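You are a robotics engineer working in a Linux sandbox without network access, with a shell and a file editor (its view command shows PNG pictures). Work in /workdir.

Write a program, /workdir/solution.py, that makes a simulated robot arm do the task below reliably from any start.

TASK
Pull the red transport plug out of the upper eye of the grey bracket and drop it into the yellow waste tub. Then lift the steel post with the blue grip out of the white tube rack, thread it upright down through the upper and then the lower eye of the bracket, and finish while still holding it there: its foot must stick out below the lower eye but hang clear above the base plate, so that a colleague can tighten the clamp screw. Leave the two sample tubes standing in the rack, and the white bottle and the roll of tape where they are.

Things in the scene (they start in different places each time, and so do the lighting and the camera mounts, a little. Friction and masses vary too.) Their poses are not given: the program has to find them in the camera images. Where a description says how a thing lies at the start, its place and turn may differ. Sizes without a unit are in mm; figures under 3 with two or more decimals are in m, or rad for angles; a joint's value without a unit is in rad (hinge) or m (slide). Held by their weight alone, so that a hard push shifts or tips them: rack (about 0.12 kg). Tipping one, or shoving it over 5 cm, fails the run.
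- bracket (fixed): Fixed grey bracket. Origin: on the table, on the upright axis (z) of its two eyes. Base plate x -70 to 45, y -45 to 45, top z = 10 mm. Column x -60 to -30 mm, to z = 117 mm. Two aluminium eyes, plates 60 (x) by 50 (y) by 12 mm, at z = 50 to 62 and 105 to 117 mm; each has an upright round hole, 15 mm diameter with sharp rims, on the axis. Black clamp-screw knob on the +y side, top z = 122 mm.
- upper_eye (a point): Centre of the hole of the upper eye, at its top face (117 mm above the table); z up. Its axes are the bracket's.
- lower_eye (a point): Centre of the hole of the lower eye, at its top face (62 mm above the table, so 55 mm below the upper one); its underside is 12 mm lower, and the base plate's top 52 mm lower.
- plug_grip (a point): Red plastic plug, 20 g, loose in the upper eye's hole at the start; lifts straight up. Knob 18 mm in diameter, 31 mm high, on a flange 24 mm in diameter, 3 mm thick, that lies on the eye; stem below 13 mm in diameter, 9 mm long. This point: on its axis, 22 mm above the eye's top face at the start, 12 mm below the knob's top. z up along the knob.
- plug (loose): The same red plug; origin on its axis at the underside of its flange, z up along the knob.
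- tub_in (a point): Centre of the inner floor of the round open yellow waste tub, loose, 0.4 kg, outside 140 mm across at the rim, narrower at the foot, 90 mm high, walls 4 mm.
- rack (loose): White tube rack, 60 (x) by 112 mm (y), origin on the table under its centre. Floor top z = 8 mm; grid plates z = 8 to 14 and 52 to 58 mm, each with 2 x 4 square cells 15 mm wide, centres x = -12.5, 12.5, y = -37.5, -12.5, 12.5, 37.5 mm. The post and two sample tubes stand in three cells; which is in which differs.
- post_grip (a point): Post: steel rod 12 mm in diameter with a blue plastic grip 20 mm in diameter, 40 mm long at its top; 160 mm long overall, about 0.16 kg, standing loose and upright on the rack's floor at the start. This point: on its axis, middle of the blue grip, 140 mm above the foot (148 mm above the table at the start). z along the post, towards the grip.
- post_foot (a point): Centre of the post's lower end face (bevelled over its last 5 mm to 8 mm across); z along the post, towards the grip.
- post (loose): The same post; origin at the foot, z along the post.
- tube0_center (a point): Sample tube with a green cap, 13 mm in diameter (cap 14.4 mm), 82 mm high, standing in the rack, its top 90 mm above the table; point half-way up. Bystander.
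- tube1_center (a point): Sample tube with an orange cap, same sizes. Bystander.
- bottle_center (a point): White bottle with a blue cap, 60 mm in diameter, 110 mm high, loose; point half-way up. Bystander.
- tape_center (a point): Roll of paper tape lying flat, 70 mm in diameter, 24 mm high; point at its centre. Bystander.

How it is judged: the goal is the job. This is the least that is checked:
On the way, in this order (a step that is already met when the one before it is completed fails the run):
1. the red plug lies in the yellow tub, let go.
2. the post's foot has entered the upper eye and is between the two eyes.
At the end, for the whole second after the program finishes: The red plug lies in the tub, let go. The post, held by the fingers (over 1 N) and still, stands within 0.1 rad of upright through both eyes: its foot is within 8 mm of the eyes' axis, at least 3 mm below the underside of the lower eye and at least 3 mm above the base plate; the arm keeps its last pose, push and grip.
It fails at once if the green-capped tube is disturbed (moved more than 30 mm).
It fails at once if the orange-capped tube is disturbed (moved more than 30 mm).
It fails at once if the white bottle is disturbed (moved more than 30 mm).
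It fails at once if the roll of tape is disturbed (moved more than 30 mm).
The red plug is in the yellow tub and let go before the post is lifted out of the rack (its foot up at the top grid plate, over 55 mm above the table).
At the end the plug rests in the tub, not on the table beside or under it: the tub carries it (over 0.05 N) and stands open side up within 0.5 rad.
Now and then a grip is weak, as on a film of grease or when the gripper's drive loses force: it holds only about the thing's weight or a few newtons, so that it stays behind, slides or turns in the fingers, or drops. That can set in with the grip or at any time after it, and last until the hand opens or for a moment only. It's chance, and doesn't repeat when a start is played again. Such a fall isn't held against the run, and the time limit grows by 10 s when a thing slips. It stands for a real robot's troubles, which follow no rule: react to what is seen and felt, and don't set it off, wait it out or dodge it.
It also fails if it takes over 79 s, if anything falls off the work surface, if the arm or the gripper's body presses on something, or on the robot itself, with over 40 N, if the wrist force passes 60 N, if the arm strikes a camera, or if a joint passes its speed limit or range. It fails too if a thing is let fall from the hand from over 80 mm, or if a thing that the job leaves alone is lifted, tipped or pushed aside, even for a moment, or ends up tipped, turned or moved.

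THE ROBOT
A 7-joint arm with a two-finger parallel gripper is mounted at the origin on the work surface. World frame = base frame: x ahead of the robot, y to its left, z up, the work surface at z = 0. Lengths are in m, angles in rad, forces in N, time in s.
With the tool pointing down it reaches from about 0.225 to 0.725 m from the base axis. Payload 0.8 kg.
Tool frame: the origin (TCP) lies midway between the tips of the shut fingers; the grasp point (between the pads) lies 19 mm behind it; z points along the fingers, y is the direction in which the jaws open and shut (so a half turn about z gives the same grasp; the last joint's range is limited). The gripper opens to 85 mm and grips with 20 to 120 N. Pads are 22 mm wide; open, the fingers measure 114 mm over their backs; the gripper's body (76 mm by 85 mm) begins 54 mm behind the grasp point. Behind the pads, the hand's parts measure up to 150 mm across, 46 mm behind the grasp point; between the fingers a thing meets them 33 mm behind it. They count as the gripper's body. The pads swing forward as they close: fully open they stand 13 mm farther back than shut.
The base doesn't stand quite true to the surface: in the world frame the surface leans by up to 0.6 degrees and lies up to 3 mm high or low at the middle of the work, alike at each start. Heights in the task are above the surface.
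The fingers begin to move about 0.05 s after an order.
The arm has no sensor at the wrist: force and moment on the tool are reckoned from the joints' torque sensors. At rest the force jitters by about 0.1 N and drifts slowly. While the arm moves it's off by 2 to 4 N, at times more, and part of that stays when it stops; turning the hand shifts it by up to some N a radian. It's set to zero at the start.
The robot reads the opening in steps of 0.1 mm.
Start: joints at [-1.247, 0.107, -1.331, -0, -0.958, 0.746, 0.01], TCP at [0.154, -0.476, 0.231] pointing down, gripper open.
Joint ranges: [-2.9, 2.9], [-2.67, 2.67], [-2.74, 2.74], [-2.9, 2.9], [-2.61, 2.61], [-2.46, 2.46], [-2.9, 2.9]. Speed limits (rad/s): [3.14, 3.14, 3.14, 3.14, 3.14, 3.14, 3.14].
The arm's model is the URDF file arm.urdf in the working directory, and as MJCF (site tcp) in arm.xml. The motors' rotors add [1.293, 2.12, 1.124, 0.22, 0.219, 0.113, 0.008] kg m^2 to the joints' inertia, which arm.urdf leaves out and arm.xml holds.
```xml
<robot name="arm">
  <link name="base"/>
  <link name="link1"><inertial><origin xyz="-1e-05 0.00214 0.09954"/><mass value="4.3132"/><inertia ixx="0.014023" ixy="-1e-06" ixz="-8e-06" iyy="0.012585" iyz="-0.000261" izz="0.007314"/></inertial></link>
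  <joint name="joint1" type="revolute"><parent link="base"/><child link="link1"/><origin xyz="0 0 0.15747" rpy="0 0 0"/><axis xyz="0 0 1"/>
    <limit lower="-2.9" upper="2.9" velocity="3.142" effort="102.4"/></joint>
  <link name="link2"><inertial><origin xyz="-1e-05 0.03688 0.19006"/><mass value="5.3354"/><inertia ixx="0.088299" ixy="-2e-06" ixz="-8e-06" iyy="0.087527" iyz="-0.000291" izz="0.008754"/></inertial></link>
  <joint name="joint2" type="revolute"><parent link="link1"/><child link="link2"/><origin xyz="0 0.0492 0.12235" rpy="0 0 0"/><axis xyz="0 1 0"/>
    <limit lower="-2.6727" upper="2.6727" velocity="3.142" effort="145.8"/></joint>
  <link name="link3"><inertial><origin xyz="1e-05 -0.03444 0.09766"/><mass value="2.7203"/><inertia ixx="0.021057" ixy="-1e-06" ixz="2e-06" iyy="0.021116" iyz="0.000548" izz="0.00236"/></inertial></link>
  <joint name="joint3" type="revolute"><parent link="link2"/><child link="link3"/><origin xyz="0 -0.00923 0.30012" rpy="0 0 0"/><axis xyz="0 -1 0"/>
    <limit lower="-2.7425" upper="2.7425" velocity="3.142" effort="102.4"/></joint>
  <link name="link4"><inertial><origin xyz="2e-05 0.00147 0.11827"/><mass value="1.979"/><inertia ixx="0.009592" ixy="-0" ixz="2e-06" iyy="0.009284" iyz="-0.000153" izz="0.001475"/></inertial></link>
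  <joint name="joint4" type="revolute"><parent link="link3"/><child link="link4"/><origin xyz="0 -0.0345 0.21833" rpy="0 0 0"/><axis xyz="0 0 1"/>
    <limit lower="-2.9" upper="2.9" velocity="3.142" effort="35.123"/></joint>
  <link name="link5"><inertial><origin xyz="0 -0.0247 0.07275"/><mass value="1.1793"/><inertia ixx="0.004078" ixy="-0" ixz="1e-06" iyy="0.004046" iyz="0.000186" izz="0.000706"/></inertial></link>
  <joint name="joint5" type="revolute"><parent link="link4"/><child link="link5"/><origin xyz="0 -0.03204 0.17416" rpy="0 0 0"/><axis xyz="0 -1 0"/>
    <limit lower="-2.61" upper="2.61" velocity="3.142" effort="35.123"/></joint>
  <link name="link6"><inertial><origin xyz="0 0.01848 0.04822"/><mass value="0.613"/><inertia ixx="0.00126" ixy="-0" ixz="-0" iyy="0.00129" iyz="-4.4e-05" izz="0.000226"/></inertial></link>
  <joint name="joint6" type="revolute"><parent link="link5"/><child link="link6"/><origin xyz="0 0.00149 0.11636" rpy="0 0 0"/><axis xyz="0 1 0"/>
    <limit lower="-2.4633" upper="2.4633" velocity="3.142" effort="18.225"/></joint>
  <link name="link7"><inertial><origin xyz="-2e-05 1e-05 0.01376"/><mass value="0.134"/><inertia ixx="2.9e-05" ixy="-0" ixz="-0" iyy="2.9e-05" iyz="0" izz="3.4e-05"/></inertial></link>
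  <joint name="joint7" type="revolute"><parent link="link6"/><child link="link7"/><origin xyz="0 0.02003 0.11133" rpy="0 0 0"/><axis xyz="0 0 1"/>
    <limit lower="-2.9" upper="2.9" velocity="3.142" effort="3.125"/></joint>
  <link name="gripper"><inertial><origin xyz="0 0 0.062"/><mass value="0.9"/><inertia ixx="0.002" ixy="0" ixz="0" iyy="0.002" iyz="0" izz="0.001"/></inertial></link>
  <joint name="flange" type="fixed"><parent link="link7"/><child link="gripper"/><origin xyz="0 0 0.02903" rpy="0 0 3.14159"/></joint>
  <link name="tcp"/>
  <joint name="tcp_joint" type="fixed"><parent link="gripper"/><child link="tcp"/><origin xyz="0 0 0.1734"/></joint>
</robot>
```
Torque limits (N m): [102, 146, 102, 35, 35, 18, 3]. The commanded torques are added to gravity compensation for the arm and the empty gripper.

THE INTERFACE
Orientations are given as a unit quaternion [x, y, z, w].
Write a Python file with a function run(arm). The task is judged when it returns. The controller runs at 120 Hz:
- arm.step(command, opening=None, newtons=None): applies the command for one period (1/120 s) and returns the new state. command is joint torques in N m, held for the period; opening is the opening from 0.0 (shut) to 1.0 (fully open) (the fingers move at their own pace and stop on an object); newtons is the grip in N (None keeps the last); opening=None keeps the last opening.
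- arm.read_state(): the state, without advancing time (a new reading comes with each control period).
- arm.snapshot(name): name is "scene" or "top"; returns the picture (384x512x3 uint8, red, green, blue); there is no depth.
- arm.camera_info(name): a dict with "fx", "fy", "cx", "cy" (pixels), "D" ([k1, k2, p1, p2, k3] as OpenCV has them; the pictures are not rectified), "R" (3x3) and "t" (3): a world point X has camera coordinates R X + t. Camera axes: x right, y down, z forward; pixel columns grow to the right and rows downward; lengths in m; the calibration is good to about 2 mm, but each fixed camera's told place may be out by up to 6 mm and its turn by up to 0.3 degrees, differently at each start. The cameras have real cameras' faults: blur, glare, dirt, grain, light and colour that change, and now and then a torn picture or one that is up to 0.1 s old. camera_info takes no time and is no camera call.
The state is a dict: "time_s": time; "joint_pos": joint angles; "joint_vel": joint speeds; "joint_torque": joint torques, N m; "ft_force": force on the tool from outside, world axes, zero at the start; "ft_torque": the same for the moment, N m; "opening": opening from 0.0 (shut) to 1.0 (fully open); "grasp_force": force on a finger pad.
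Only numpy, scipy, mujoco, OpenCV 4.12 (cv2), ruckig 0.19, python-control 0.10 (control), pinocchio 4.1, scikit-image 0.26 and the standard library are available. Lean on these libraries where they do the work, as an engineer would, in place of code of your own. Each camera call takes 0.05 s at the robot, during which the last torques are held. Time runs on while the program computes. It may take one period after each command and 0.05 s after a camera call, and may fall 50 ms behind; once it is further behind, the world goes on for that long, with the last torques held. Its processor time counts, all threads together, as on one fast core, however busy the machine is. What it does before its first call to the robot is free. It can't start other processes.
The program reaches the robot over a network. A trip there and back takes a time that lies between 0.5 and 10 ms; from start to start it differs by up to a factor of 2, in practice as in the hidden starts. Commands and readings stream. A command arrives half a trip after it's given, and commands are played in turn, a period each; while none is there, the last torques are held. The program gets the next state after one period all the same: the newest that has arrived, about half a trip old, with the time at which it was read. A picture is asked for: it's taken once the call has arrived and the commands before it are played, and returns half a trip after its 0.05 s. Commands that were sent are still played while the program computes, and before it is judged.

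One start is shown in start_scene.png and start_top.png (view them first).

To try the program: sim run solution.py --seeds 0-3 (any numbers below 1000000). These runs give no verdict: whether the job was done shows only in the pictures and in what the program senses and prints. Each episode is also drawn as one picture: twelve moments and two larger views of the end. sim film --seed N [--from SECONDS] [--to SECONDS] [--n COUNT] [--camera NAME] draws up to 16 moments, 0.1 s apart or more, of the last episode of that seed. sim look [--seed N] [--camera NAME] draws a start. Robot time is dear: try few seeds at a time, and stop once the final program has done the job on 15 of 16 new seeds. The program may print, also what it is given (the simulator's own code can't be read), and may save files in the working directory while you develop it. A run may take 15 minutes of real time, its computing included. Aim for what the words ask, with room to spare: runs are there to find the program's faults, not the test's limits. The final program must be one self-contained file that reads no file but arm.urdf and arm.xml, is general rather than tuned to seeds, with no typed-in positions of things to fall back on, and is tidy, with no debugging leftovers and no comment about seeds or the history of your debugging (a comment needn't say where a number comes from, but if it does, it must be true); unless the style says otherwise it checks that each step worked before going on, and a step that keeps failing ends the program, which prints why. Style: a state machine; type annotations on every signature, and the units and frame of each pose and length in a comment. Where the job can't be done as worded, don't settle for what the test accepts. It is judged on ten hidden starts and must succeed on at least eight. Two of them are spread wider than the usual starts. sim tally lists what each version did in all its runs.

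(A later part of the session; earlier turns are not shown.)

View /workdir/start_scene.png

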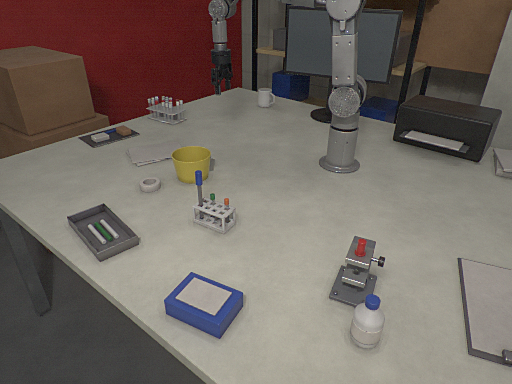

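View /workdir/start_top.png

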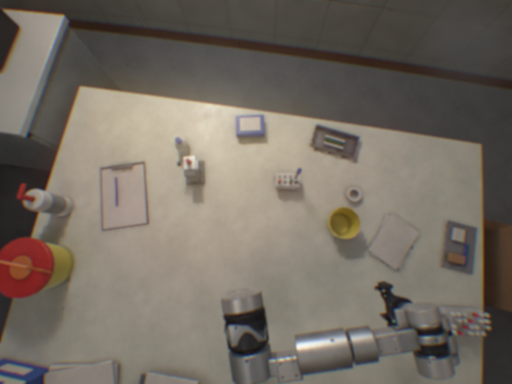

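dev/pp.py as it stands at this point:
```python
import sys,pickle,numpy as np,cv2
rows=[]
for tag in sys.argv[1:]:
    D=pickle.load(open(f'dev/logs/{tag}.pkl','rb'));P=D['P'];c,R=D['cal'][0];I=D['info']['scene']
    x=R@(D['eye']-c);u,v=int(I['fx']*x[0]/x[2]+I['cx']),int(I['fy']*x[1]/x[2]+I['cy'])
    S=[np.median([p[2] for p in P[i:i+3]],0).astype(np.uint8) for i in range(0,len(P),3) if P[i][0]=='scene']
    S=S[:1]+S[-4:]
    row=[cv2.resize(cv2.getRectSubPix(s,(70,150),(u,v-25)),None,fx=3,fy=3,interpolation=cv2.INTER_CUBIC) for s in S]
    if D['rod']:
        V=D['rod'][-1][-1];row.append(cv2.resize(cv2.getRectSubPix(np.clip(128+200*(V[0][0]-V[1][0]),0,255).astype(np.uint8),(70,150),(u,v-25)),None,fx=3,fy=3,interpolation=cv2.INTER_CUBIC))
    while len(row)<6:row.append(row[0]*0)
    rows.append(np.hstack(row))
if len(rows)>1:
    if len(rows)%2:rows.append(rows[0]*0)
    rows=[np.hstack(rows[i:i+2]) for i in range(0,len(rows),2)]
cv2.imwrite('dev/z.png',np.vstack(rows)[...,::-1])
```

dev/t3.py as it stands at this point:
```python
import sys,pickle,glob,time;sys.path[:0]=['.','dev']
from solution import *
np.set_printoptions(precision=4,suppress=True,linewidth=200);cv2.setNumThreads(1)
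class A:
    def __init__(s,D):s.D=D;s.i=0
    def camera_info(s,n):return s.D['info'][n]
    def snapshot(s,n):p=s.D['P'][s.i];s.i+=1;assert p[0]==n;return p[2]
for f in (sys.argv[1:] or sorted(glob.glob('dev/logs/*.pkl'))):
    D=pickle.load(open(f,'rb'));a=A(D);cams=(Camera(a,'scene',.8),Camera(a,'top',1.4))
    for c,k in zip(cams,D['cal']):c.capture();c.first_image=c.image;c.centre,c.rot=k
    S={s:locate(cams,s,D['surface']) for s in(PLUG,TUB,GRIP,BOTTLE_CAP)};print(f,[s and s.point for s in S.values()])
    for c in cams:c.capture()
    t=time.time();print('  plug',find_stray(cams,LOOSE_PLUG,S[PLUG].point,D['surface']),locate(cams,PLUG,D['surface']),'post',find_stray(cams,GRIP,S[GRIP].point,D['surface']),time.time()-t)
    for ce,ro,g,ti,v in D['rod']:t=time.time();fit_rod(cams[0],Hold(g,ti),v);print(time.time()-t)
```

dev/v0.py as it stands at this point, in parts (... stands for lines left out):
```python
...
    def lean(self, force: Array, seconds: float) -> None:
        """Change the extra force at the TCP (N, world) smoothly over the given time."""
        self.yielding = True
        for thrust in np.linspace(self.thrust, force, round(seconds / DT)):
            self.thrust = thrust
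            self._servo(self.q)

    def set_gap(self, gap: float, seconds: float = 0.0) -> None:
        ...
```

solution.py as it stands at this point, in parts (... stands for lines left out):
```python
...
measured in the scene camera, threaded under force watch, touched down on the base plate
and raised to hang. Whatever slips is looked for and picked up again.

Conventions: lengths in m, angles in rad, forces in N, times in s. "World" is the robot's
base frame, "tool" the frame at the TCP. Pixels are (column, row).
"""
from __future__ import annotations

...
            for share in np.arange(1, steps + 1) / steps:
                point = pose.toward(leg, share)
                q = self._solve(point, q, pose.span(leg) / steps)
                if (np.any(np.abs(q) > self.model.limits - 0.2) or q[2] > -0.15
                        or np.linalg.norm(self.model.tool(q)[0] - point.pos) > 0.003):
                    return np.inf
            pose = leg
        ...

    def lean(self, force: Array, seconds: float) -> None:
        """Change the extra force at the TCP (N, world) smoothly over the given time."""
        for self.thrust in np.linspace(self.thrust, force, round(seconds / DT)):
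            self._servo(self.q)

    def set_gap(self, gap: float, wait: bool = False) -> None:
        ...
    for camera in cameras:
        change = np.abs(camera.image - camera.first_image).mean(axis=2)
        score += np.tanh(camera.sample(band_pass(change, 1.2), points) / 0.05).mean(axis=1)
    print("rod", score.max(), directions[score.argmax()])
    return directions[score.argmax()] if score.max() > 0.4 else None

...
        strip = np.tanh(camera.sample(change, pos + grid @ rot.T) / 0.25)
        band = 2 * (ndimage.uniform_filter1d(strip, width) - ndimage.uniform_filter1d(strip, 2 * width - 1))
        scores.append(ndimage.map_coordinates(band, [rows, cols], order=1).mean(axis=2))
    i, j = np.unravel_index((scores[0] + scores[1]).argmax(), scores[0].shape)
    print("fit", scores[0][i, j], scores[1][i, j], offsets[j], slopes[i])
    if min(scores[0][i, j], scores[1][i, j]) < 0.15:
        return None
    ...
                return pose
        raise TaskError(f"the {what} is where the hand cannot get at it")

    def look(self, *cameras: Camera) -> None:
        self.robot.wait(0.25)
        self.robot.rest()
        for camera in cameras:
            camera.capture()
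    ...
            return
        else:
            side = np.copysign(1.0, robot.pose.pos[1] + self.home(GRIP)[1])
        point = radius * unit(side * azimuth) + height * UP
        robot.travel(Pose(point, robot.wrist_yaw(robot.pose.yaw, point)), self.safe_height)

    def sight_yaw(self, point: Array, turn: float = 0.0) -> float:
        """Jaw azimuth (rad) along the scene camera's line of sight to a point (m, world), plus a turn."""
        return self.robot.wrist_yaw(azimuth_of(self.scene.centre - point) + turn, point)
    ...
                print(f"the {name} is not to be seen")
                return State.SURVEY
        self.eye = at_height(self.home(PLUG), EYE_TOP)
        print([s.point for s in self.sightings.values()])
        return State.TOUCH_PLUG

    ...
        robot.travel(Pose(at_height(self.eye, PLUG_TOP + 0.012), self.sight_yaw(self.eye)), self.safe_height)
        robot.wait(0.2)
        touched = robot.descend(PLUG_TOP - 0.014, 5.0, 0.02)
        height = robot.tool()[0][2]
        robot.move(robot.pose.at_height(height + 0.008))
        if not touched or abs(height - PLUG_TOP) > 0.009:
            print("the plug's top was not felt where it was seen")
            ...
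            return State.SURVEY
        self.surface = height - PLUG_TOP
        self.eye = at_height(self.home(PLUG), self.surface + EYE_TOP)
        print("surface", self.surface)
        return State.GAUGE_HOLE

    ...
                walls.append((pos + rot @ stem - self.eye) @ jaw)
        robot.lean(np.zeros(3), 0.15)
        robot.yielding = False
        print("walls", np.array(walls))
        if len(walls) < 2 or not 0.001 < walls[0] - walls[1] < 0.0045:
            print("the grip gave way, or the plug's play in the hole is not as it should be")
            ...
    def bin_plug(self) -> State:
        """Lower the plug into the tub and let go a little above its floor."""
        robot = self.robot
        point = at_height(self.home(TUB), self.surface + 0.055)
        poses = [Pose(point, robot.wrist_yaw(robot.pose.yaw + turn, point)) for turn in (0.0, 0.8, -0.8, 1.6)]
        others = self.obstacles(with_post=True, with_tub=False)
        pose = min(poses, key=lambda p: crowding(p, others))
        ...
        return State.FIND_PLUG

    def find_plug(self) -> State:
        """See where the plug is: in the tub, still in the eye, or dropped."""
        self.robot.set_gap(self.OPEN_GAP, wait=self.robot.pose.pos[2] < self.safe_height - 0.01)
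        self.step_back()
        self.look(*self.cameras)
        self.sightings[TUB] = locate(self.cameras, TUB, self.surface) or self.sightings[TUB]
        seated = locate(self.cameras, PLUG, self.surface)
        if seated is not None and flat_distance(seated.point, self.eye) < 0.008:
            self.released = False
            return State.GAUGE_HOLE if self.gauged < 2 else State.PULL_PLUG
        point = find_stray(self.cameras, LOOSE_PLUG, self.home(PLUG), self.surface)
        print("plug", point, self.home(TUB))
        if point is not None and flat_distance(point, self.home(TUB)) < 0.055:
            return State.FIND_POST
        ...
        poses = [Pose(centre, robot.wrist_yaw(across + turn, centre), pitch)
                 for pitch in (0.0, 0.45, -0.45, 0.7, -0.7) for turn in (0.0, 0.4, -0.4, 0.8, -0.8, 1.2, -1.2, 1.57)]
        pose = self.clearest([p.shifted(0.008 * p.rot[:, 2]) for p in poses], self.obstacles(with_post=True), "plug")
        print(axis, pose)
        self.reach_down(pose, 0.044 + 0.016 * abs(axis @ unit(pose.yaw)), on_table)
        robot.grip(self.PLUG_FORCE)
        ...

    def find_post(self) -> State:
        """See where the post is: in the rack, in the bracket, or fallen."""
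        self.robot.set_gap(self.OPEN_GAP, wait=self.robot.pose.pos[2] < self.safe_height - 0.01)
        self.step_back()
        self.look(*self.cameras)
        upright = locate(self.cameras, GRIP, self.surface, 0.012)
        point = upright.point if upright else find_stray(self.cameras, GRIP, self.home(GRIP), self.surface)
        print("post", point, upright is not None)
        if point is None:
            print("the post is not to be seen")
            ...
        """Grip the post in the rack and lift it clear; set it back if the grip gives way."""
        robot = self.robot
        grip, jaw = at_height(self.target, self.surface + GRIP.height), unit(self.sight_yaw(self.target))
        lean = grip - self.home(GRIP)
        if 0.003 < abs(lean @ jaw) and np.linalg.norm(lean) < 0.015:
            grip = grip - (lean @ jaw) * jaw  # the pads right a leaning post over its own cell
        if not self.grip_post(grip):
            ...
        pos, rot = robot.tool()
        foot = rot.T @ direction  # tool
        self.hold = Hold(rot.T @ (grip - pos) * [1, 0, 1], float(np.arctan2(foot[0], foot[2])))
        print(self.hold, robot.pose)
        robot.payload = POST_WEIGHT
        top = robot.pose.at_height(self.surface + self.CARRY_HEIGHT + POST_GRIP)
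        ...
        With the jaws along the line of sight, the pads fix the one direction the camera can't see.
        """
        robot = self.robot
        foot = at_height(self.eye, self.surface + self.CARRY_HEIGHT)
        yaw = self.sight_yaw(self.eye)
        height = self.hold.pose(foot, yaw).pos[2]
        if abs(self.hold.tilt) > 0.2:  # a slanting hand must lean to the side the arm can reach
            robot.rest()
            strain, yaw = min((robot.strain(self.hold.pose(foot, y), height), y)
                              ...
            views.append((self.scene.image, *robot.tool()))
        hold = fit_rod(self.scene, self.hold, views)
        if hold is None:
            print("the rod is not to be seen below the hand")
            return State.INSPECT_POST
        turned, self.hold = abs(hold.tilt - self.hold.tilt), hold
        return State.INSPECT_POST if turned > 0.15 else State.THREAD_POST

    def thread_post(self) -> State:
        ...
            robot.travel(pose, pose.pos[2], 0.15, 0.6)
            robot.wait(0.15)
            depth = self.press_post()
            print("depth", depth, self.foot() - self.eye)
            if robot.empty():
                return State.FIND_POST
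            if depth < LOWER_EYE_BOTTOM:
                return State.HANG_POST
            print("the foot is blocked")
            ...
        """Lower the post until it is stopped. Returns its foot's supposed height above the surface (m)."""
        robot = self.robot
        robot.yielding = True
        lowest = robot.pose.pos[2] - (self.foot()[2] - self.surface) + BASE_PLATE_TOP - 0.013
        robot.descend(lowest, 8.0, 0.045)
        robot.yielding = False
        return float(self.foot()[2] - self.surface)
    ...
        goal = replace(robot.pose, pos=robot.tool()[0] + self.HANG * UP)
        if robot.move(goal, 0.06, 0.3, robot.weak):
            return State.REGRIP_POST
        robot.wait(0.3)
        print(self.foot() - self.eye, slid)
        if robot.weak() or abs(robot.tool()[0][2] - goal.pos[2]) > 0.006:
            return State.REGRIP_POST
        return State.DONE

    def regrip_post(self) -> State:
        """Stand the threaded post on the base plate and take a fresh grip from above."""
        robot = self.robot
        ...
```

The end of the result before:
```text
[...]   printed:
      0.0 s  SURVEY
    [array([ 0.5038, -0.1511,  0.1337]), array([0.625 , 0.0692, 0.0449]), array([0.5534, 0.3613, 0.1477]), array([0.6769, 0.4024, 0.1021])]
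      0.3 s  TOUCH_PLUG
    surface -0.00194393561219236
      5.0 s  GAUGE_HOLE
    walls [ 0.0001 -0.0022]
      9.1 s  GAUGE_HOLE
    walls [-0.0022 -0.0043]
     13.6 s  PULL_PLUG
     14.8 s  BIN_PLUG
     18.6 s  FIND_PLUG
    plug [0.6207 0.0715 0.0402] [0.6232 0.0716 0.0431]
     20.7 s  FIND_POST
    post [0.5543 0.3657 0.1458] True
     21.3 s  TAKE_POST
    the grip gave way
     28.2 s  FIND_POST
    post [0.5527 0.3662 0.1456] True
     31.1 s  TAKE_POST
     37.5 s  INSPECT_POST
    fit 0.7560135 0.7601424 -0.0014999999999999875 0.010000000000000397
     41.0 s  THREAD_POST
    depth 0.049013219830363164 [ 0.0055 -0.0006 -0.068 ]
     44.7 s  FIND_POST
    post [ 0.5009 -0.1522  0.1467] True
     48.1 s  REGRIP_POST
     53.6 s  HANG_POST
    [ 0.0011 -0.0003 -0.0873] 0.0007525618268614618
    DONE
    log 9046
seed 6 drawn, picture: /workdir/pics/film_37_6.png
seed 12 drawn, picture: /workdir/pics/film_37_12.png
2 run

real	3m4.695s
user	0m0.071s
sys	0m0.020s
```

```bash
cd /workdir; python dev/pp.py 2739 9046
```

View /workdir/dev/z.png

View /workdir/pics/film_37_6.png

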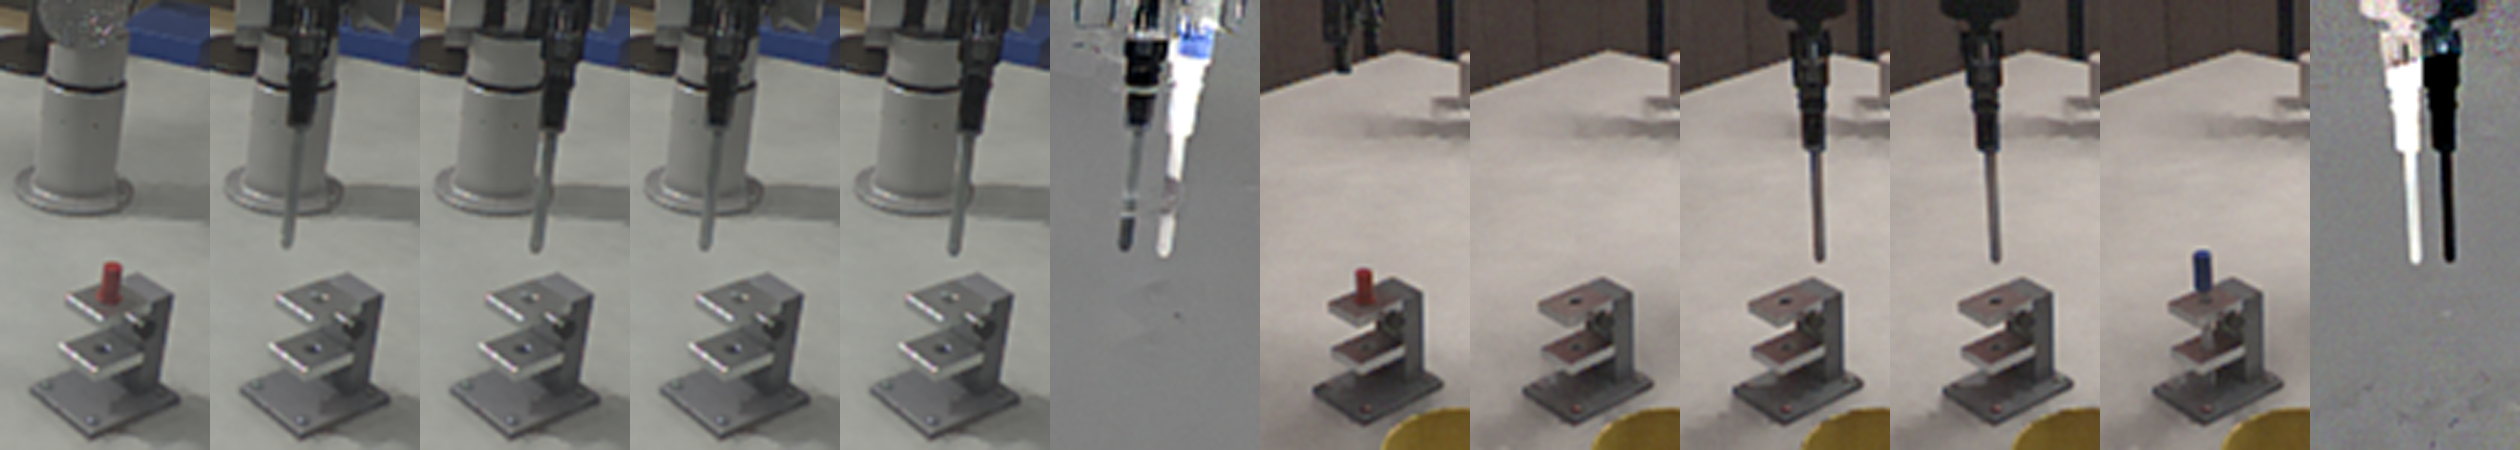

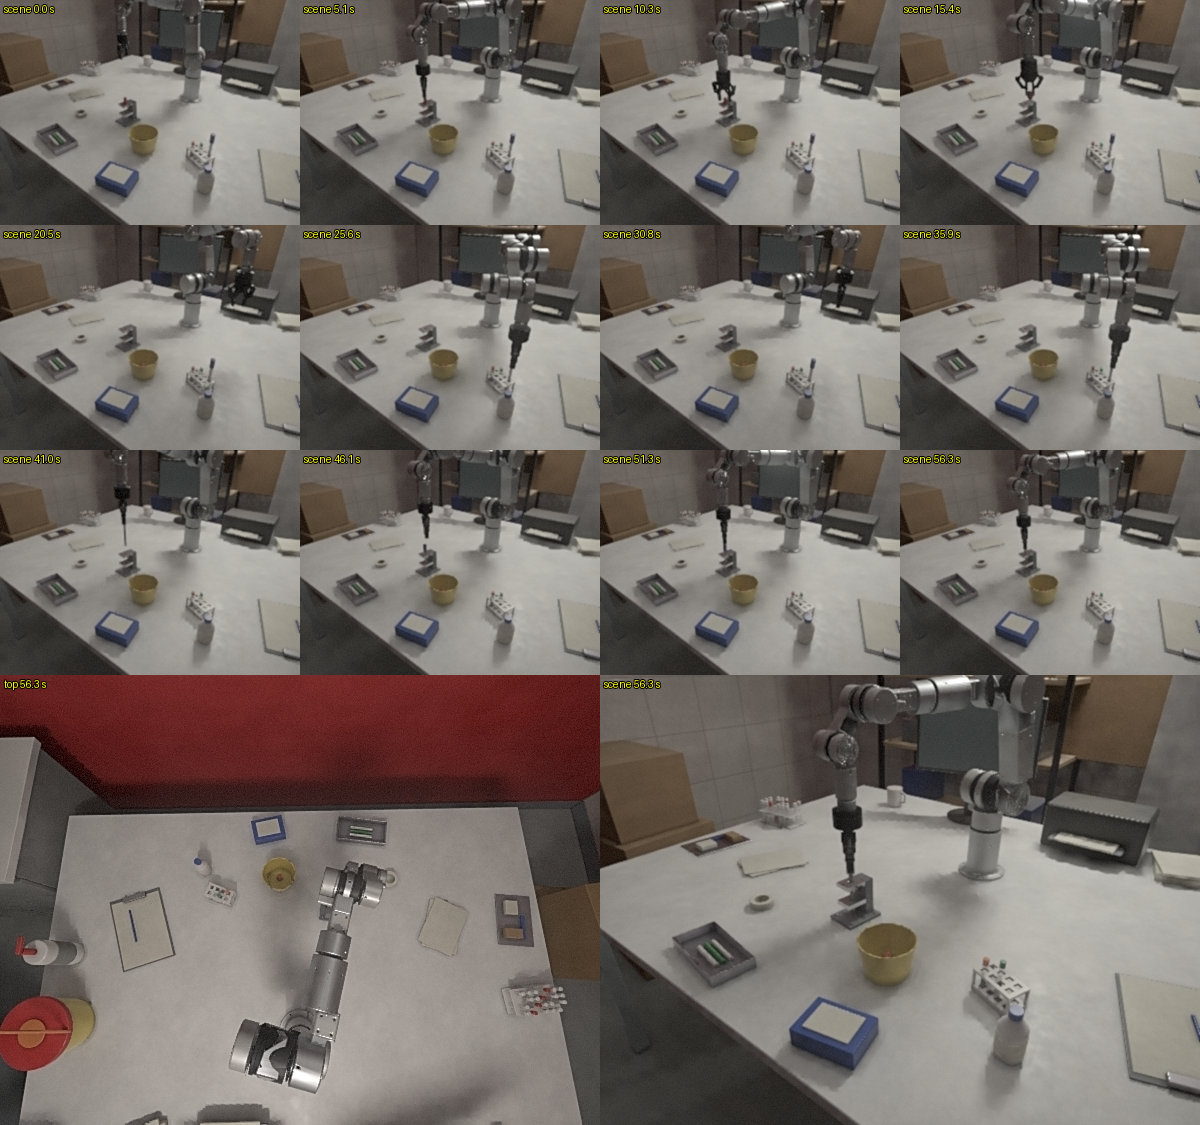

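```bash
cd /workdir; python - <<'E'
import re
s=open('solution.py').read()
def rep(a,b):
    global s
    assert s.count(a)==1,a
    s=s.replace(a,b)
for pat in ['print("rod"','print("fit"','print([s.point','print("surface"','print("walls"','print("plug", ','print(axis, pose)','print("post", ','print(self.hold, ','print("depth"','print(self.foot()']:
    L=s.split('\n');k=[l for l in L if l.strip().startswith(pat)];assert len(k)==1,pat;L.remove(k[0]);s='\n'.join(L)
rep('''        for self.thrust in np.linspace(self.thrust, force, round(seconds / DT)):
''','''        for thrust in np.linspace(self.thrust, force, round(seconds / DT)):
            self.thrust = thrust
''')
rep('''    i, j = np.unravel_index((scores[0] + scores[1]).argmax(), scores[0].shape)
    if min(scores[0][i, j], scores[1][i, j]) < 0.15:''','''    score = np.mean(scores, axis=0)
    i, j = np.unravel_index(score.argmax(), score.shape)
    if score[i, j] < 0.15:''')
rep('''            print("the rod is not to be seen below the hand")
            return State.INSPECT_POST
''','''            print("the rod is not to be seen below the hand")
            by_touch = self.visits[State.INSPECT_POST] > 1 and abs(self.hold.tilt) < 0.2
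            return State.THREAD_POST if by_touch else State.INSPECT_POST
''')
rep("if depth < LOWER_EYE_BOTTOM:","if depth < LOWER_EYE_BOTTOM - 0.004:")
rep('''        robot.wait(0.3)
        if robot.weak() or abs(robot.tool()[0][2] - goal.pos[2]) > 0.006:
            return State.REGRIP_POST
''','''        robot.wait(0.3)
        lag = goal.pos[2] - robot.tool()[0][2]  # m
        if robot.weak() or abs(lag) > 0.006:
            return State.REGRIP_POST
        print(f"the foot touched the base plate {1000 * slid:+.1f} mm from where it was expected, "
              f"and now hangs {1000 * (self.HANG - lag):.0f} mm above it")
''')
rep('''        """See where the plug is: in the tub, still in the eye, or dropped."""
        self.robot.set_gap(self.OPEN_GAP, wait=self.robot.pose.pos[2] < self.safe_height - 0.01)
        self.step_back()
        self.look(*self.cameras)
''','''        """See where the plug is: in the tub, still in the eye, or dropped."""
        self.let_go_and_look()
''')
rep('''        self.robot.set_gap(self.OPEN_GAP, wait=self.robot.pose.pos[2] < self.safe_height - 0.01)
        self.step_back()
        self.look(*self.cameras)
''','''        self.let_go_and_look()
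''')
rep('''    def sight_yaw(''','''    def let_go_and_look(self) -> None:
        """Open the hand, clear the view and take a picture with both cameras."""
        self.robot.set_gap(self.OPEN_GAP, wait=self.robot.pose.pos[2] < self.safe_height - 0.01)
        self.step_back()
        self.look(*self.cameras)

    def sight_yaw(''')
rep('''    def look(self, *cameras: Camera) -> None:
''','''    def look(self, *cameras: Camera) -> None:
        """Let the arm come to rest and take pictures."""
''')
rep("point = radius * unit(side * azimuth) + height * UP\n","point = radius * unit(side * azimuth) + height * UP  # m, world\n")
rep("        height = robot.tool()[0][2]\n","        height = robot.tool()[0][2]  # m, world\n")
rep("point = at_height(self.home(TUB), self.surface + 0.055)\n","point = at_height(self.home(TUB), self.surface + 0.055)  # m, world: TCP\n")
rep("lean = grip - self.home(GRIP)\n","lean = grip - self.home(GRIP)  # m, world\n")
rep('''        foot = at_height(self.eye, self.surface + self.CARRY_HEIGHT)
''','''        foot = at_height(self.eye, self.surface + self.CARRY_HEIGHT)  # m, world
''')
rep("height = self.hold.pose(foot, yaw).pos[2]\n","height = self.hold.pose(foot, yaw).pos[2]  # m, world: TCP\n")
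rep('''        lowest = robot.pose.pos[2] - (self.foot()[2] - self.surface) + BASE_PLATE_TOP - 0.013
        robot.descend(lowest, 8.0, 0.045)''','''        way = self.foot()[2] - self.surface - BASE_PLATE_TOP  # m, down to the base plate
        robot.descend(robot.pose.pos[2] - way - 0.013, 8.0, 0.045)''')
rep('''                if (np.any(np.abs(q) > self.model.limits - 0.2) or q[2] > -0.15
''','''                stretched = q[2] > -0.15  # the elbow is all but straight
                if (stretched or np.any(np.abs(q) > self.model.limits - 0.2)
''')
rep('''Conventions: lengths in m, angles in rad, forces in N, times in s. "World" is the robot's
base frame, "tool" the frame at the TCP. Pixels are (column, row).''','''Conventions: lengths in m, angles in rad, forces in N, times in s. "World" is the robot's
base frame, "tool" the frame at the TCP; points and poses are in the world frame unless a
comment says otherwise. Pixels are (column, row).''')
open('solution.py','w').write(s)
E
sed -n '/^class Job/,$p' solution.py; python -m pyflakes solution.py 2>&1 | head -3; awk 'length>120' solution.py; python dev/t3.py dev/logs/9046.pkl
```

```bash
cd /workdir; time sim run solution.py --seeds 100-107
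```

```text
class Job:
    """The state machine. Each state's method does one step, checks it and names the next state."""

    MAX_VISITS = 6  # per state
    TRAVEL_HEIGHT = 0.215  # m above the surface: TCP, clear of the standing post
    CARRY_HEIGHT = 0.165  # m above the surface: the post's foot, clear of the bracket even if it slides
    HANG = 0.020  # m from the base plate up to the post's foot: midway to the lower eye
    OPEN_GAP = 0.050  # m
    PLUG_FORCE, POST_FORCE = 40.0, 80.0  # N
    LOOKOUT = (0.36, 1.1, 0.25)  # TCP radius (m), azimuth to either side (rad) and height (m), world

    def __init__(self, arm: Any, model: Model) -> None:
        self.robot = Robot(arm, model)
        self.scene = Camera(arm, "scene", 0.8)
        self.cameras = (self.scene, Camera(arm, "top", 1.4))
        self.visits: Counter[State] = Counter()
        self.sightings: dict[Shape, Sighting] = {}  # of things in their home places
        self.surface = 0.0  # m, world: height of the work surface
        self.eye = np.zeros(3)  # m, world: centre of the upper eye's top face
        self.gauged = 0  # directions in which the hole's centre has been felt
        self.released = False  # whether the plug was let go inside the tub
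        self.target = np.zeros(3)  # m, world: where the plug or the blue grip was last seen
        self.hold = Hold(GRASP_POINT, 0.0)

    def run(self) -> None:
        state = State.SURVEY
        while state is not State.DONE:
            self.visits[state] += 1
            if self.visits[state] > self.MAX_VISITS:
                raise TaskError(f"{state.name} was tried {self.MAX_VISITS} times without getting further")
            print(f"{self.robot.state['time_s']:5.1f} s  {state.name}")
            state = getattr(self, state.name.lower())()

    # -- helpers

    @property
    def safe_height(self) -> float:
        """TCP height for travel, m, world."""
        return self.surface + self.TRAVEL_HEIGHT

    def home(self, shape: Shape) -> Array:
        """The shape's home place (m, world), by the best calibration so far."""
        return triangulate(self.cameras, self.sightings[shape].pixels, self.surface + shape.height)[0]

    def obstacles(self, with_post: bool, with_tub: bool = True) -> list[Obstacle]:
        """Bracket, rack (taken to lie round the post's cell), bottle, standing post and tub."""
        things = [Obstacle(self.eye, 0.068, self.surface + 0.122),
                  Obstacle(self.home(GRIP), 0.070, self.surface + 0.090)]
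        if BOTTLE_CAP in self.sightings:
            things.append(Obstacle(self.home(BOTTLE_CAP), 0.030, self.surface + 0.110))
        if with_post:
            things.append(Obstacle(self.home(GRIP), 0.015, self.surface + 0.168))
        if with_tub:
            things.append(Obstacle(self.home(TUB), 0.070, self.surface + TUB_RIM, 0.15))
        return things

    def clearest(self, poses: list[Pose], obstacles: list[Obstacle], what: str) -> Pose:
        """The reachable pose with the most room; of those with enough, the first."""
        for pose in sorted(poses, key=lambda p: crowding(p, obstacles)):
            if (clearances(pose, obstacles).min() > -0.030
                    and self.robot.strain(pose, self.safe_height) < np.inf):
                return pose
        raise TaskError(f"the {what} is where the hand cannot get at it")

    def look(self, *cameras: Camera) -> None:
        """Let the arm come to rest and take pictures."""
        self.robot.wait(0.25)
        self.robot.rest()
        for camera in cameras:
            camera.capture()

    def step_back(self, other_side: bool = False) -> None:
        """Swing the arm out of both cameras' way, or over to the other side for another view."""
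        robot = self.robot
        radius, azimuth, height = self.LOOKOUT
        if other_side:
            side = -np.sign(robot.pose.pos[1])
        elif abs(robot.pose.polar[1]) > azimuth - 0.01:
            return
        else:
            side = np.copysign(1.0, robot.pose.pos[1] + self.home(GRIP)[1])
        point = radius * unit(side * azimuth) + height * UP  # m, world
        robot.travel(Pose(point, robot.wrist_yaw(robot.pose.yaw, point)), self.safe_height)

    def let_go_and_look(self) -> None:
        """Open the hand, clear the view and take a picture with both cameras."""
        self.robot.set_gap(self.OPEN_GAP, wait=self.robot.pose.pos[2] < self.safe_height - 0.01)
        self.step_back()
        self.look(*self.cameras)

    def sight_yaw(self, point: Array, turn: float = 0.0) -> float:
        """Jaw azimuth (rad) along the scene camera's line of sight to a point (m, world), plus a turn."""
        return self.robot.wrist_yaw(azimuth_of(self.scene.centre - point) + turn, point)

    def behind_tub(self, point: Array) -> bool:
        """Does the scene camera's line of sight to a point (m, world) enter the tub's mouth?"""
        at_rim = self.scene.on_level(self.scene.project(point), self.surface + TUB_RIM)
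        return flat_distance(at_rim, self.home(TUB)) < 0.070

    def foot(self) -> Array:
        """Where the held post's foot should be, m, world."""
        pos, rot = self.robot.tool()
        return pos + rot @ self.hold.foot

    def grip_plug(self, yaw: float) -> bool:
        """Close afresh on the knob of the plug in the eye, jaws at the azimuth yaw (rad)."""
        robot = self.robot
        near = flat_distance(robot.pose.pos, self.eye) < 0.02
        robot.set_gap(self.OPEN_GAP, wait=near)
        pose = Pose(self.eye + 0.008 * UP, yaw)
        if near:
            robot.move(pose.at_height(robot.pose.pos[2]))
        else:
            robot.travel(pose.at_height(self.surface + PLUG_TOP + 0.015), self.safe_height)
        return not robot.descend(pose.pos[2], 10.0, 0.08) and 0.014 < robot.grip(self.PLUG_FORCE) < 0.023

    def grip_post(self, grip: Array) -> bool:
        """Close from above on the upright post, the middle of whose grip is at a point (m, world)."""
        robot = self.robot
        self.hold = Hold(GRASP_POINT, 0.0)
        pose = self.hold.pose(grip - POST_GRIP * UP, self.sight_yaw(grip))
        robot.set_gap(self.OPEN_GAP, wait=flat_distance(robot.pose.pos, grip) < 0.05)
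        if flat_distance(robot.pose.pos, grip) > 0.015 or abs(robot.pose.pitch) > 0.2:
            robot.travel(pose.shifted(0.055 * UP), self.safe_height)
        else:
            robot.move(pose.at_height(max(robot.pose.pos[2], pose.pos[2])))
        return not robot.descend(pose.pos[2], 10.0, 0.10) and 0.016 < robot.grip(self.POST_FORCE) < 0.025

    def reach_down(self, pose: Pose, gap: float, on_table: bool) -> None:
        """Advance the fingers, open by gap (m), to the pose; on the table, as low as they can close."""
        robot = self.robot
        near, fingers = pose.shifted(0.008 * UP), pose.rot[:, 2]
        rise = max(self.surface + 0.13 - near.pos[2], 0.04)  # m
        robot.set_gap(gap)
        robot.travel(near.shifted(fingers * rise / fingers[2]), self.safe_height)
        robot.wait(0.15)
        if robot.probe(near, 7.0, 0.09) or robot.descend(pose.pos[2] - 0.016 * on_table, 6.0, 0.025):
            swing = 0.012 * (gap / STROKE) ** 2  # m that the pads advance as they close
            robot.move(robot.pose.at_height(robot.tool()[0][2] + 0.002 + swing))

    # -- states: the plug

    def survey(self) -> State:
        """Find the plug, the tub, the post and the bottle."""
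        self.look(*self.cameras)
        for camera in self.cameras:
            camera.first_image = camera.image
        found = {shape: locate(self.cameras, shape, self.surface) for shape in (PLUG, TUB, GRIP, BOTTLE_CAP)}
        self.sightings = {shape: sighting for shape, sighting in found.items() if sighting is not None}
        for name, shape in (("plug", PLUG), ("tub", TUB), ("post", GRIP)):
            if shape not in self.sightings:
                print(f"the {name} is not to be seen")
                return State.SURVEY
        self.eye = at_height(self.home(PLUG), EYE_TOP)
        return State.TOUCH_PLUG

    def touch_plug(self) -> State:
        """Feel the plug's top with shut fingers, which gives the true height of the work."""
        robot = self.robot
        robot.set_gap(0.0)
        robot.level()
        robot.travel(Pose(at_height(self.eye, PLUG_TOP + 0.012), self.sight_yaw(self.eye)), self.safe_height)
        robot.wait(0.2)
        touched = robot.descend(PLUG_TOP - 0.014, 5.0, 0.02)
        height = robot.tool()[0][2]  # m, world
        robot.move(robot.pose.at_height(height + 0.008))
        if not touched or abs(height - PLUG_TOP) > 0.009:
            print("the plug's top was not felt where it was seen")
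            self.step_back()
            return State.SURVEY
        self.surface = height - PLUG_TOP
        self.eye = at_height(self.home(PLUG), self.surface + EYE_TOP)
        return State.GAUGE_HOLE

    def gauge_hole(self) -> State:
        """Find the hole's centre along the jaws by pressing the plug against both walls.

        The pads centre the plug only along the jaws, so this is done in two crossed grips.
        """
        robot = self.robot
        yaw = self.sight_yaw(self.eye, self.gauged * np.pi / 2)
        if not self.grip_plug(yaw):
            return State.FIND_PLUG
        stem = np.array([0.0, 0.0, 0.012])  # m, tool
        jaw, walls = unit(yaw), []  # walls: m along the jaws from the assumed centre
        robot.yielding = True
        for side in (1.0, -1.0):
            if not robot.weak():
                robot.lean(6.0 * side * jaw, 0.3)
                robot.wait(0.2)
            if not robot.weak():
                pos, rot = robot.tool()
                walls.append((pos + rot @ stem - self.eye) @ jaw)
        robot.lean(np.zeros(3), 0.15)
        robot.yielding = False
        if len(walls) < 2 or not 0.001 < walls[0] - walls[1] < 0.0045:
            print("the grip gave way, or the plug's play in the hole is not as it should be")
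            return State.GAUGE_HOLE
        self.eye = self.eye + np.mean(walls) * jaw
        self.gauged += 1
        robot.move(replace(robot.pose, pos=at_height(self.eye, robot.pose.pos[2])))
        if self.gauged < 2:
            return State.GAUGE_HOLE
        for camera, pixel in zip(self.cameras, self.sightings[PLUG].pixels):
            camera.anchor(pixel, at_height(self.eye, self.surface + PLUG.height))
        return State.PULL_PLUG

    def pull_plug(self) -> State:
        """Lift the plug straight out of the eye."""
        robot = self.robot
        if robot.weak() and not self.grip_plug(self.sight_yaw(self.eye, np.pi / 2)):
            return State.FIND_PLUG
        if robot.weak():
            return State.PULL_PLUG
        robot.move(robot.pose.at_height(self.safe_height), 0.2, 0.5)
        return State.FIND_PLUG if robot.empty() else State.BIN_PLUG

    def bin_plug(self) -> State:
        """Lower the plug into the tub and let go a little above its floor."""
        robot = self.robot
        point = at_height(self.home(TUB), self.surface + 0.055)  # m, world: TCP
        poses = [Pose(point, robot.wrist_yaw(robot.pose.yaw + turn, point)) for turn in (0.0, 0.8, -0.8, 1.6)]
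        others = self.obstacles(with_post=True, with_tub=False)
        pose = min(poses, key=lambda p: crowding(p, others))
        if not robot.travel(pose, self.safe_height, 0.4, 1.0, robot.empty):
            self.released = flat_distance(robot.tool()[0], point) < 0.02
            robot.set_gap(robot.gap + 0.018, wait=True)
            robot.wait(0.2)
            robot.move(robot.pose.at_height(self.safe_height))
        return State.FIND_PLUG

    def find_plug(self) -> State:
        """See where the plug is: in the tub, still in the eye, or dropped."""
        self.let_go_and_look()
        self.sightings[TUB] = locate(self.cameras, TUB, self.surface) or self.sightings[TUB]
        seated = locate(self.cameras, PLUG, self.surface)
        if seated is not None and flat_distance(seated.point, self.eye) < 0.008:
            self.released = False
            return State.GAUGE_HOLE if self.gauged < 2 else State.PULL_PLUG
        point = find_stray(self.cameras, LOOSE_PLUG, self.home(PLUG), self.surface)
        if point is not None and flat_distance(point, self.home(TUB)) < 0.055:
            return State.FIND_POST
        if self.released and (point is None or self.behind_tub(point)):
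            print("the plug was let go inside the tub, whose wall hides it from above")
            return State.FIND_POST
        if point is None:
            print("the plug is not to be seen")
            self.step_back(other_side=True)
            return State.FIND_PLUG
        self.target, self.released = point, False
        return State.PICK_UP_PLUG

    def pick_up_plug(self) -> State:
        """Pick up the dropped plug from above, across its axis if there is room."""
        robot = self.robot
        axis, centre = plug_axis(self.cameras, self.target), self.target
        on_table = centre[2] < self.surface + 0.028
        if on_table and axis is UP:
            centre = self.scene.on_level(self.scene.project(centre), self.surface + LOOSE_PLUG.height)
        across = azimuth_of(axis) + np.pi / 2
        poses = [Pose(centre, robot.wrist_yaw(across + turn, centre), pitch)
                 for pitch in (0.0, 0.45, -0.45, 0.7, -0.7) for turn in (0.0, 0.4, -0.4, 0.8, -0.8, 1.2, -1.2, 1.57)]
        pose = self.clearest([p.shifted(0.008 * p.rot[:, 2]) for p in poses], self.obstacles(with_post=True), "plug")
        self.reach_down(pose, 0.044 + 0.016 * abs(axis @ unit(pose.yaw)), on_table)
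        robot.grip(self.PLUG_FORCE)
        robot.move(robot.pose.shifted(-0.10 * pose.rot[:, 2]), 0.25, 0.6)
        return State.FIND_PLUG if robot.empty() else State.BIN_PLUG

    # -- states: the post

    def find_post(self) -> State:
        """See where the post is: in the rack, in the bracket, or fallen."""
        self.let_go_and_look()
        upright = locate(self.cameras, GRIP, self.surface, 0.012)
        point = upright.point if upright else find_stray(self.cameras, GRIP, self.home(GRIP), self.surface)
        if point is None:
            print("the post is not to be seen")
            self.step_back(other_side=True)
            return State.FIND_POST
        self.target = point
        if abs(point[2] - self.surface - GRIP.height) > 0.010:
            return State.PICK_UP_POST
        return State.REGRIP_POST if flat_distance(point, self.eye) < 0.012 else State.TAKE_POST

    def take_post(self) -> State:
        """Grip the post in the rack and lift it clear; set it back if the grip gives way."""
        robot = self.robot
        grip, jaw = at_height(self.target, self.surface + GRIP.height), unit(self.sight_yaw(self.target))
        lean = grip - self.home(GRIP)  # m, world
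        if 0.003 < abs(lean @ jaw) and np.linalg.norm(lean) < 0.015:
            grip = grip - (lean @ jaw) * jaw  # the pads right a leaning post over its own cell
        if not self.grip_post(grip):
            return State.FIND_POST
        low = robot.pose
        robot.payload = POST_WEIGHT
        if robot.weak() or robot.move(low.shifted((self.CARRY_HEIGHT - RACK_FLOOR) * UP), 0.15, 0.4, robot.weak):
            print("the grip gave way")
            robot.wait(0.05)
            if not robot.empty():
                robot.descend(low.pos[2], 6.0, 0.08)
            return State.FIND_POST
        return State.INSPECT_POST

    def pick_up_post(self) -> State:
        """Pick up the fallen post by its grip, the fingers slanting towards its foot."""
        robot = self.robot
        direction = rod_direction(self.cameras, self.target, self.surface)
        if direction is None:
            print("the post's rod is not to be seen")
            self.step_back(other_side=True)
            return State.FIND_POST
        on_table = self.target[2] < self.surface + 0.018
        grip = at_height(self.target, self.surface + 0.010) if on_table else self.target
        slope = np.arccos(-direction[2])  # rad, of the post from the vertical
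        first = robot.wrist_yaw(azimuth_of(direction) - np.pi / 2, grip)
        poses = []
        for tilt, yaw in product((0.95, 1.2, 1.4), (first, first - np.pi, first + np.pi)):
            pose = Pose(grip, yaw, np.sign(direction @ unit(yaw + np.pi / 2)) * max(slope - tilt, 0.0))
            poses.append(pose.shifted(0.008 * direction if on_table else -0.7 * pose.rot @ GRASP_POINT))
        self.reach_down(self.clearest(poses, self.obstacles(with_post=False), "post"), 0.044, on_table)
        if not 0.016 < robot.grip(self.POST_FORCE) < 0.025 or robot.weak():
            return State.FIND_POST
        pos, rot = robot.tool()
        foot = rot.T @ direction  # tool
        self.hold = Hold(rot.T @ (grip - pos) * [1, 0, 1], float(np.arctan2(foot[0], foot[2])))
        robot.payload = POST_WEIGHT
        top = robot.pose.at_height(self.surface + self.CARRY_HEIGHT + POST_GRIP)
        return State.FIND_POST if robot.move(top, 0.2, 0.4, robot.empty) else State.INSPECT_POST

    def inspect_post(self) -> State:
        """Show the rod to the scene camera above the bracket, to learn how it sits in the hand.

        With the jaws along the line of sight, the pads fix the one direction the camera can't see.
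        """
        robot = self.robot
        foot = at_height(self.eye, self.surface + self.CARRY_HEIGHT)  # m, world
        yaw = self.sight_yaw(self.eye)
        height = self.hold.pose(foot, yaw).pos[2]  # m, world: TCP
        if abs(self.hold.tilt) > 0.2:  # a slanting hand must lean to the side the arm can reach
            robot.rest()
            strain, yaw = min((robot.strain(self.hold.pose(foot, y), height), y)
                              for y in (yaw - np.pi, yaw, yaw + np.pi))
            if strain == np.inf:
                raise TaskError("the arm cannot hold the post upright over the bracket with this grip")
        aside = unit(yaw + np.pi / 2)
        aside = -np.copysign(0.035, aside @ foot) * aside  # m, world: across the view, towards the base
        views = []
        for point in (foot + aside, foot):
            if robot.travel(self.hold.pose(point, yaw), height, 0.35, 0.8, robot.empty):
                return State.FIND_POST
            self.look(self.scene)
            views.append((self.scene.image, *robot.tool()))
        hold = fit_rod(self.scene, self.hold, views)
        if hold is None:
            print("the rod is not to be seen below the hand")
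            by_touch = self.visits[State.INSPECT_POST] > 1 and abs(self.hold.tilt) < 0.2
            return State.THREAD_POST if by_touch else State.INSPECT_POST
        turned, self.hold = abs(hold.tilt - self.hold.tilt), hold
        return State.INSPECT_POST if turned > 0.15 else State.THREAD_POST

    def thread_post(self) -> State:
        """Lower the post through both eyes until its foot touches the base plate.

        If the foot has missed the hole before, a ring round the aim is tried as well.
        """
        robot = self.robot
        ring = [0.004 * unit(k * np.pi / 3) for k in range(6)] if self.visits[State.THREAD_POST] > 1 else []
        height = self.surface + self.CARRY_HEIGHT  # m, world: the foot
        for offset in [np.zeros(3)] + ring:
            pose = self.hold.pose(at_height(self.eye + offset, height), robot.pose.yaw)
            robot.travel(pose, pose.pos[2], 0.15, 0.6)
            robot.wait(0.15)
            depth = self.press_post()
            if robot.empty():
                return State.FIND_POST
            if depth < LOWER_EYE_BOTTOM - 0.004:
                return State.HANG_POST
            print("the foot is blocked")
            if depth < EYE_TOP - 0.015:
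                break
            height = self.surface + depth + 0.010
        return State.INSPECT_POST

    def press_post(self) -> float:
        """Lower the post until it is stopped. Returns its foot's supposed height above the surface (m)."""
        robot = self.robot
        robot.yielding = True
        way = self.foot()[2] - self.surface - BASE_PLATE_TOP  # m, down to the base plate
        robot.descend(robot.pose.pos[2] - way - 0.013, 8.0, 0.045)
        robot.yielding = False
        return float(self.foot()[2] - self.surface)

    def hang_post(self) -> State:
        """Raise the post off the base plate, provided that the touch showed a sound grip."""
        robot = self.robot
        slid = self.foot()[2] - self.surface - BASE_PLATE_TOP  # m, down through the fingers
        if robot.weak() or not -0.0065 < slid < 0.018:
            print("the post has slid in the fingers")
            return State.REGRIP_POST
        goal = replace(robot.pose, pos=robot.tool()[0] + self.HANG * UP)
        if robot.move(goal, 0.06, 0.3, robot.weak):
            return State.REGRIP_POST
        robot.wait(0.3)
        lag = goal.pos[2] - robot.tool()[0][2]  # m
        if robot.weak() or abs(lag) > 0.006:
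            return State.REGRIP_POST
        print(f"the foot touched the base plate {1000 * slid:+.1f} mm from where it was expected, "
              f"and now hangs {1000 * (self.HANG - lag):.0f} mm above it")
        return State.DONE

    def regrip_post(self) -> State:
        """Stand the threaded post on the base plate and take a fresh grip from above."""
        robot = self.robot
        if flat_distance(robot.pose.pos, self.eye) < 0.05 and not robot.empty():
            self.press_post()
            robot.move(robot.pose.at_height(robot.tool()[0][2] + 0.002))
        if not self.grip_post(at_height(self.eye, self.surface + BASE_PLATE_TOP + POST_GRIP)):
            return State.FIND_POST
        robot.payload = POST_WEIGHT
        self.press_post()
        return State.HANG_POST


def run(arm: Any) -> None:
    """Do the job, or print why it could not be done."""
    cv2.setNumThreads(1)
    job = Job(arm, Model())
    try:
        job.run()
        print("done: the post hangs through both eyes")
    except TaskError as error:
        job.robot.halt()
        print(f"stopped: {error}")
dev/logs/9046.pkl [array([ 0.5022, -0.1484,  0.1321]), array([0.6235, 0.072 , 0.0433]), array([0.5539, 0.3648, 0.1451]), array([0.676 , 0.4053, 0.1005])]
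  plug [0.6207 0.0715 0.0402] None post [0.5551 0.3658 0.144 ] 0.15637683868408203
0.0399169921875
```

```text
seed 100: ran (38.08 s, 0.14 s of it while the program computed)
  peaks (forces smoothed over 0.04 s; joint_speed as a share of its limit): {'wrist_N': 10.31, 'joint_speed': 0.6}
  printed:
      0.0 s  SURVEY
      0.3 s  TOUCH_PLUG
      4.8 s  GAUGE_HOLE
      9.0 s  GAUGE_HOLE
     13.5 s  PULL_PLUG
     14.6 s  BIN_PLUG
     19.3 s  FIND_PLUG
     21.2 s  FIND_POST
     21.8 s  TAKE_POST
     28.1 s  INSPECT_POST
     31.2 s  THREAD_POST
     35.6 s  HANG_POST
    the foot touched the base plate +3.0 mm from where it was expected, and now hangs 19 mm above it
    done: the post hangs through both eyes
seed 101: ran (39.06 s, 0.06 s of it while the program computed)
  peaks (forces smoothed over 0.04 s; joint_speed as a share of its limit): {'wrist_N': 8.02, 'joint_speed': 0.6}
  printed:
      0.0 s  SURVEY
      0.3 s  TOUCH_PLUG
      5.8 s  GAUGE_HOLE
      9.8 s  GAUGE_HOLE
     14.3 s  PULL_PLUG
     15.5 s  BIN_PLUG
     19.3 s  FIND_PLUG
     21.6 s  FIND_POST
     22.2 s  TAKE_POST
     28.5 s  INSPECT_POST
     31.9 s  THREAD_POST
     36.5 s  HANG_POST
    the foot touched the base plate -2.4 mm from where it was expected, and now hangs 19 mm above it
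    done: the post hangs through both eyes
seed 102: ran (39.6 s)
  peaks (forces smoothed over 0.04 s; joint_speed as a share of its limit): {'wrist_N': 7.21, 'joint_speed': 0.6}
  printed:
      0.0 s  SURVEY
      0.3 s  TOUCH_PLUG
      5.2 s  GAUGE_HOLE
      9.4 s  GAUGE_HOLE
    the grip gave way, or the plug's play in the hole is not as it should be
     12.7 s  GAUGE_HOLE
     15.8 s  PULL_PLUG
     17.0 s  BIN_PLUG
     21.2 s  FIND_PLUG
     22.8 s  FIND_POST
     23.4 s  TAKE_POST
     30.3 s  INSPECT_POST
     32.8 s  THREAD_POST
     37.1 s  HANG_POST
    the foot touched the base plate +1.7 mm from where it was expected, and now hangs 19 mm above it
    done: the post hangs through both eyes
seed 103: ran (38.31 s, 0.14 s of it while the program computed)
  peaks (forces smoothed over 0.04 s; joint_speed as a share of its limit): {'wrist_N': 9.43, 'joint_speed': 0.6}
  printed:
      0.0 s  SURVEY
      0.3 s  TOUCH_PLUG
      5.2 s  GAUGE_HOLE
      9.4 s  GAUGE_HOLE
     13.8 s  PULL_PLUG
     14.9 s  BIN_PLUG
     19.1 s  FIND_PLUG
     21.0 s  FIND_POST
     21.6 s  TAKE_POST
     28.1 s  INSPECT_POST
     31.6 s  THREAD_POST
     35.7 s  HANG_POST
    the foot touched the base plate +3.6 mm from where it was expected, and now hangs 19 mm above it
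    done: the post hangs through both eyes
seed 104: ran (40.93 s, 0.07 s of it while the program computed)
  peaks (forces smoothed over 0.04 s; joint_speed as a share of its limit): {'wrist_N': 8.89, 'joint_speed': 0.6}
  printed:
      0.0 s  SURVEY
      0.3 s  TOUCH_PLUG
      5.9 s  GAUGE_HOLE
     10.0 s  GAUGE_HOLE
    the grip gave way, or the plug's play in the hole is not as it should be
     13.3 s  GAUGE_HOLE
     16.6 s  PULL_PLUG
     17.8 s  BIN_PLUG
     21.4 s  FIND_PLUG
     23.8 s  FIND_POST
     24.4 s  TAKE_POST
     30.7 s  INSPECT_POST
     33.9 s  THREAD_POST
     38.4 s  HANG_POST
    the foot touched the base plate -1.6 mm from where it was expected, and now hangs 19 mm above it
    done: the post hangs through both eyes
seed 105: ran (38.92 s, 0.1 s of it while the program computed)
  peaks (forces smoothed over 0.04 s; joint_speed as a share of its limit): {'wrist_N': 8.8, 'joint_speed': 0.6}
  printed:
      0.0 s  SURVEY
      0.3 s  TOUCH_PLUG
      5.6 s  GAUGE_HOLE
      9.8 s  GAUGE_HOLE
     14.3 s  PULL_PLUG
     15.4 s  BIN_PLUG
     19.6 s  FIND_PLUG
     21.8 s  FIND_POST
     22.4 s  TAKE_POST
     29.1 s  INSPECT_POST
     32.1 s  THREAD_POST
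     36.4 s  HANG_POST
    the foot touched the base plate +0.5 mm from where it was expected, and now hangs 19 mm above it
    done: the post hangs through both eyes
seed 106: ran (41.68 s, 0.12 s of it while the program computed)
  peaks (forces smoothed over 0.04 s; joint_speed as a share of its limit): {'wrist_N': 6.47, 'joint_speed': 0.6}
  printed:
      0.0 s  SURVEY
      0.3 s  TOUCH_PLUG
      5.7 s  GAUGE_HOLE
    the grip gave way, or the plug's play in the hole is not as it should be
      8.5 s  GAUGE_HOLE
     11.7 s  GAUGE_HOLE
    the grip gave way, or the plug's play in the hole is not as it should be
     15.0 s  GAUGE_HOLE
     18.0 s  PULL_PLUG
     19.1 s  BIN_PLUG
     23.0 s  FIND_PLUG
     25.2 s  FIND_POST
     25.8 s  TAKE_POST
     32.3 s  INSPECT_POST
     34.9 s  THREAD_POST
     39.2 s  HANG_POST
    the foot touched the base plate +2.0 mm from where it was expected, and now hangs 19 mm above it
    done: the post hangs through both eyes
seed 107: ran (38.34 s, 0.11 s of it while the program computed)
  peaks (forces smoothed over 0.04 s; joint_speed as a share of its limit): {'wrist_N': 9.86, 'joint_speed': 0.6}
  printed:
      0.0 s  SURVEY
      0.3 s  TOUCH_PLUG
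      5.3 s  GAUGE_HOLE
      9.5 s  GAUGE_HOLE
     14.0 s  PULL_PLUG
     15.2 s  BIN_PLUG
     18.9 s  FIND_PLUG
     21.2 s  FIND_POST
     21.8 s  TAKE_POST
     28.7 s  INSPECT_POST
     31.5 s  THREAD_POST
     35.8 s  HANG_POST
    the foot touched the base plate +1.8 mm from where it was expected, and now hangs 19 mm above it
    done: the post hangs through both eyes
seed 100 drawn, picture: /workdir/pics/film_45_100.png
seed 101 drawn, picture: /workdir/pics/film_45_101.png
seed 102 drawn, picture: /workdir/pics/film_45_102.png
seed 103 drawn, picture: /workdir/pics/film_45_103.png
seed 104 drawn, picture: /workdir/pics/film_45_104.png
seed 105 drawn, picture: /workdir/pics/film_45_105.png
seed 106 drawn, picture: /workdir/pics/film_45_106.png
seed 107 drawn, picture: /workdir/pics/film_45_107.png
8 run

real	3m52.643s
user	0m0.072s
sys	0m0.008s
```

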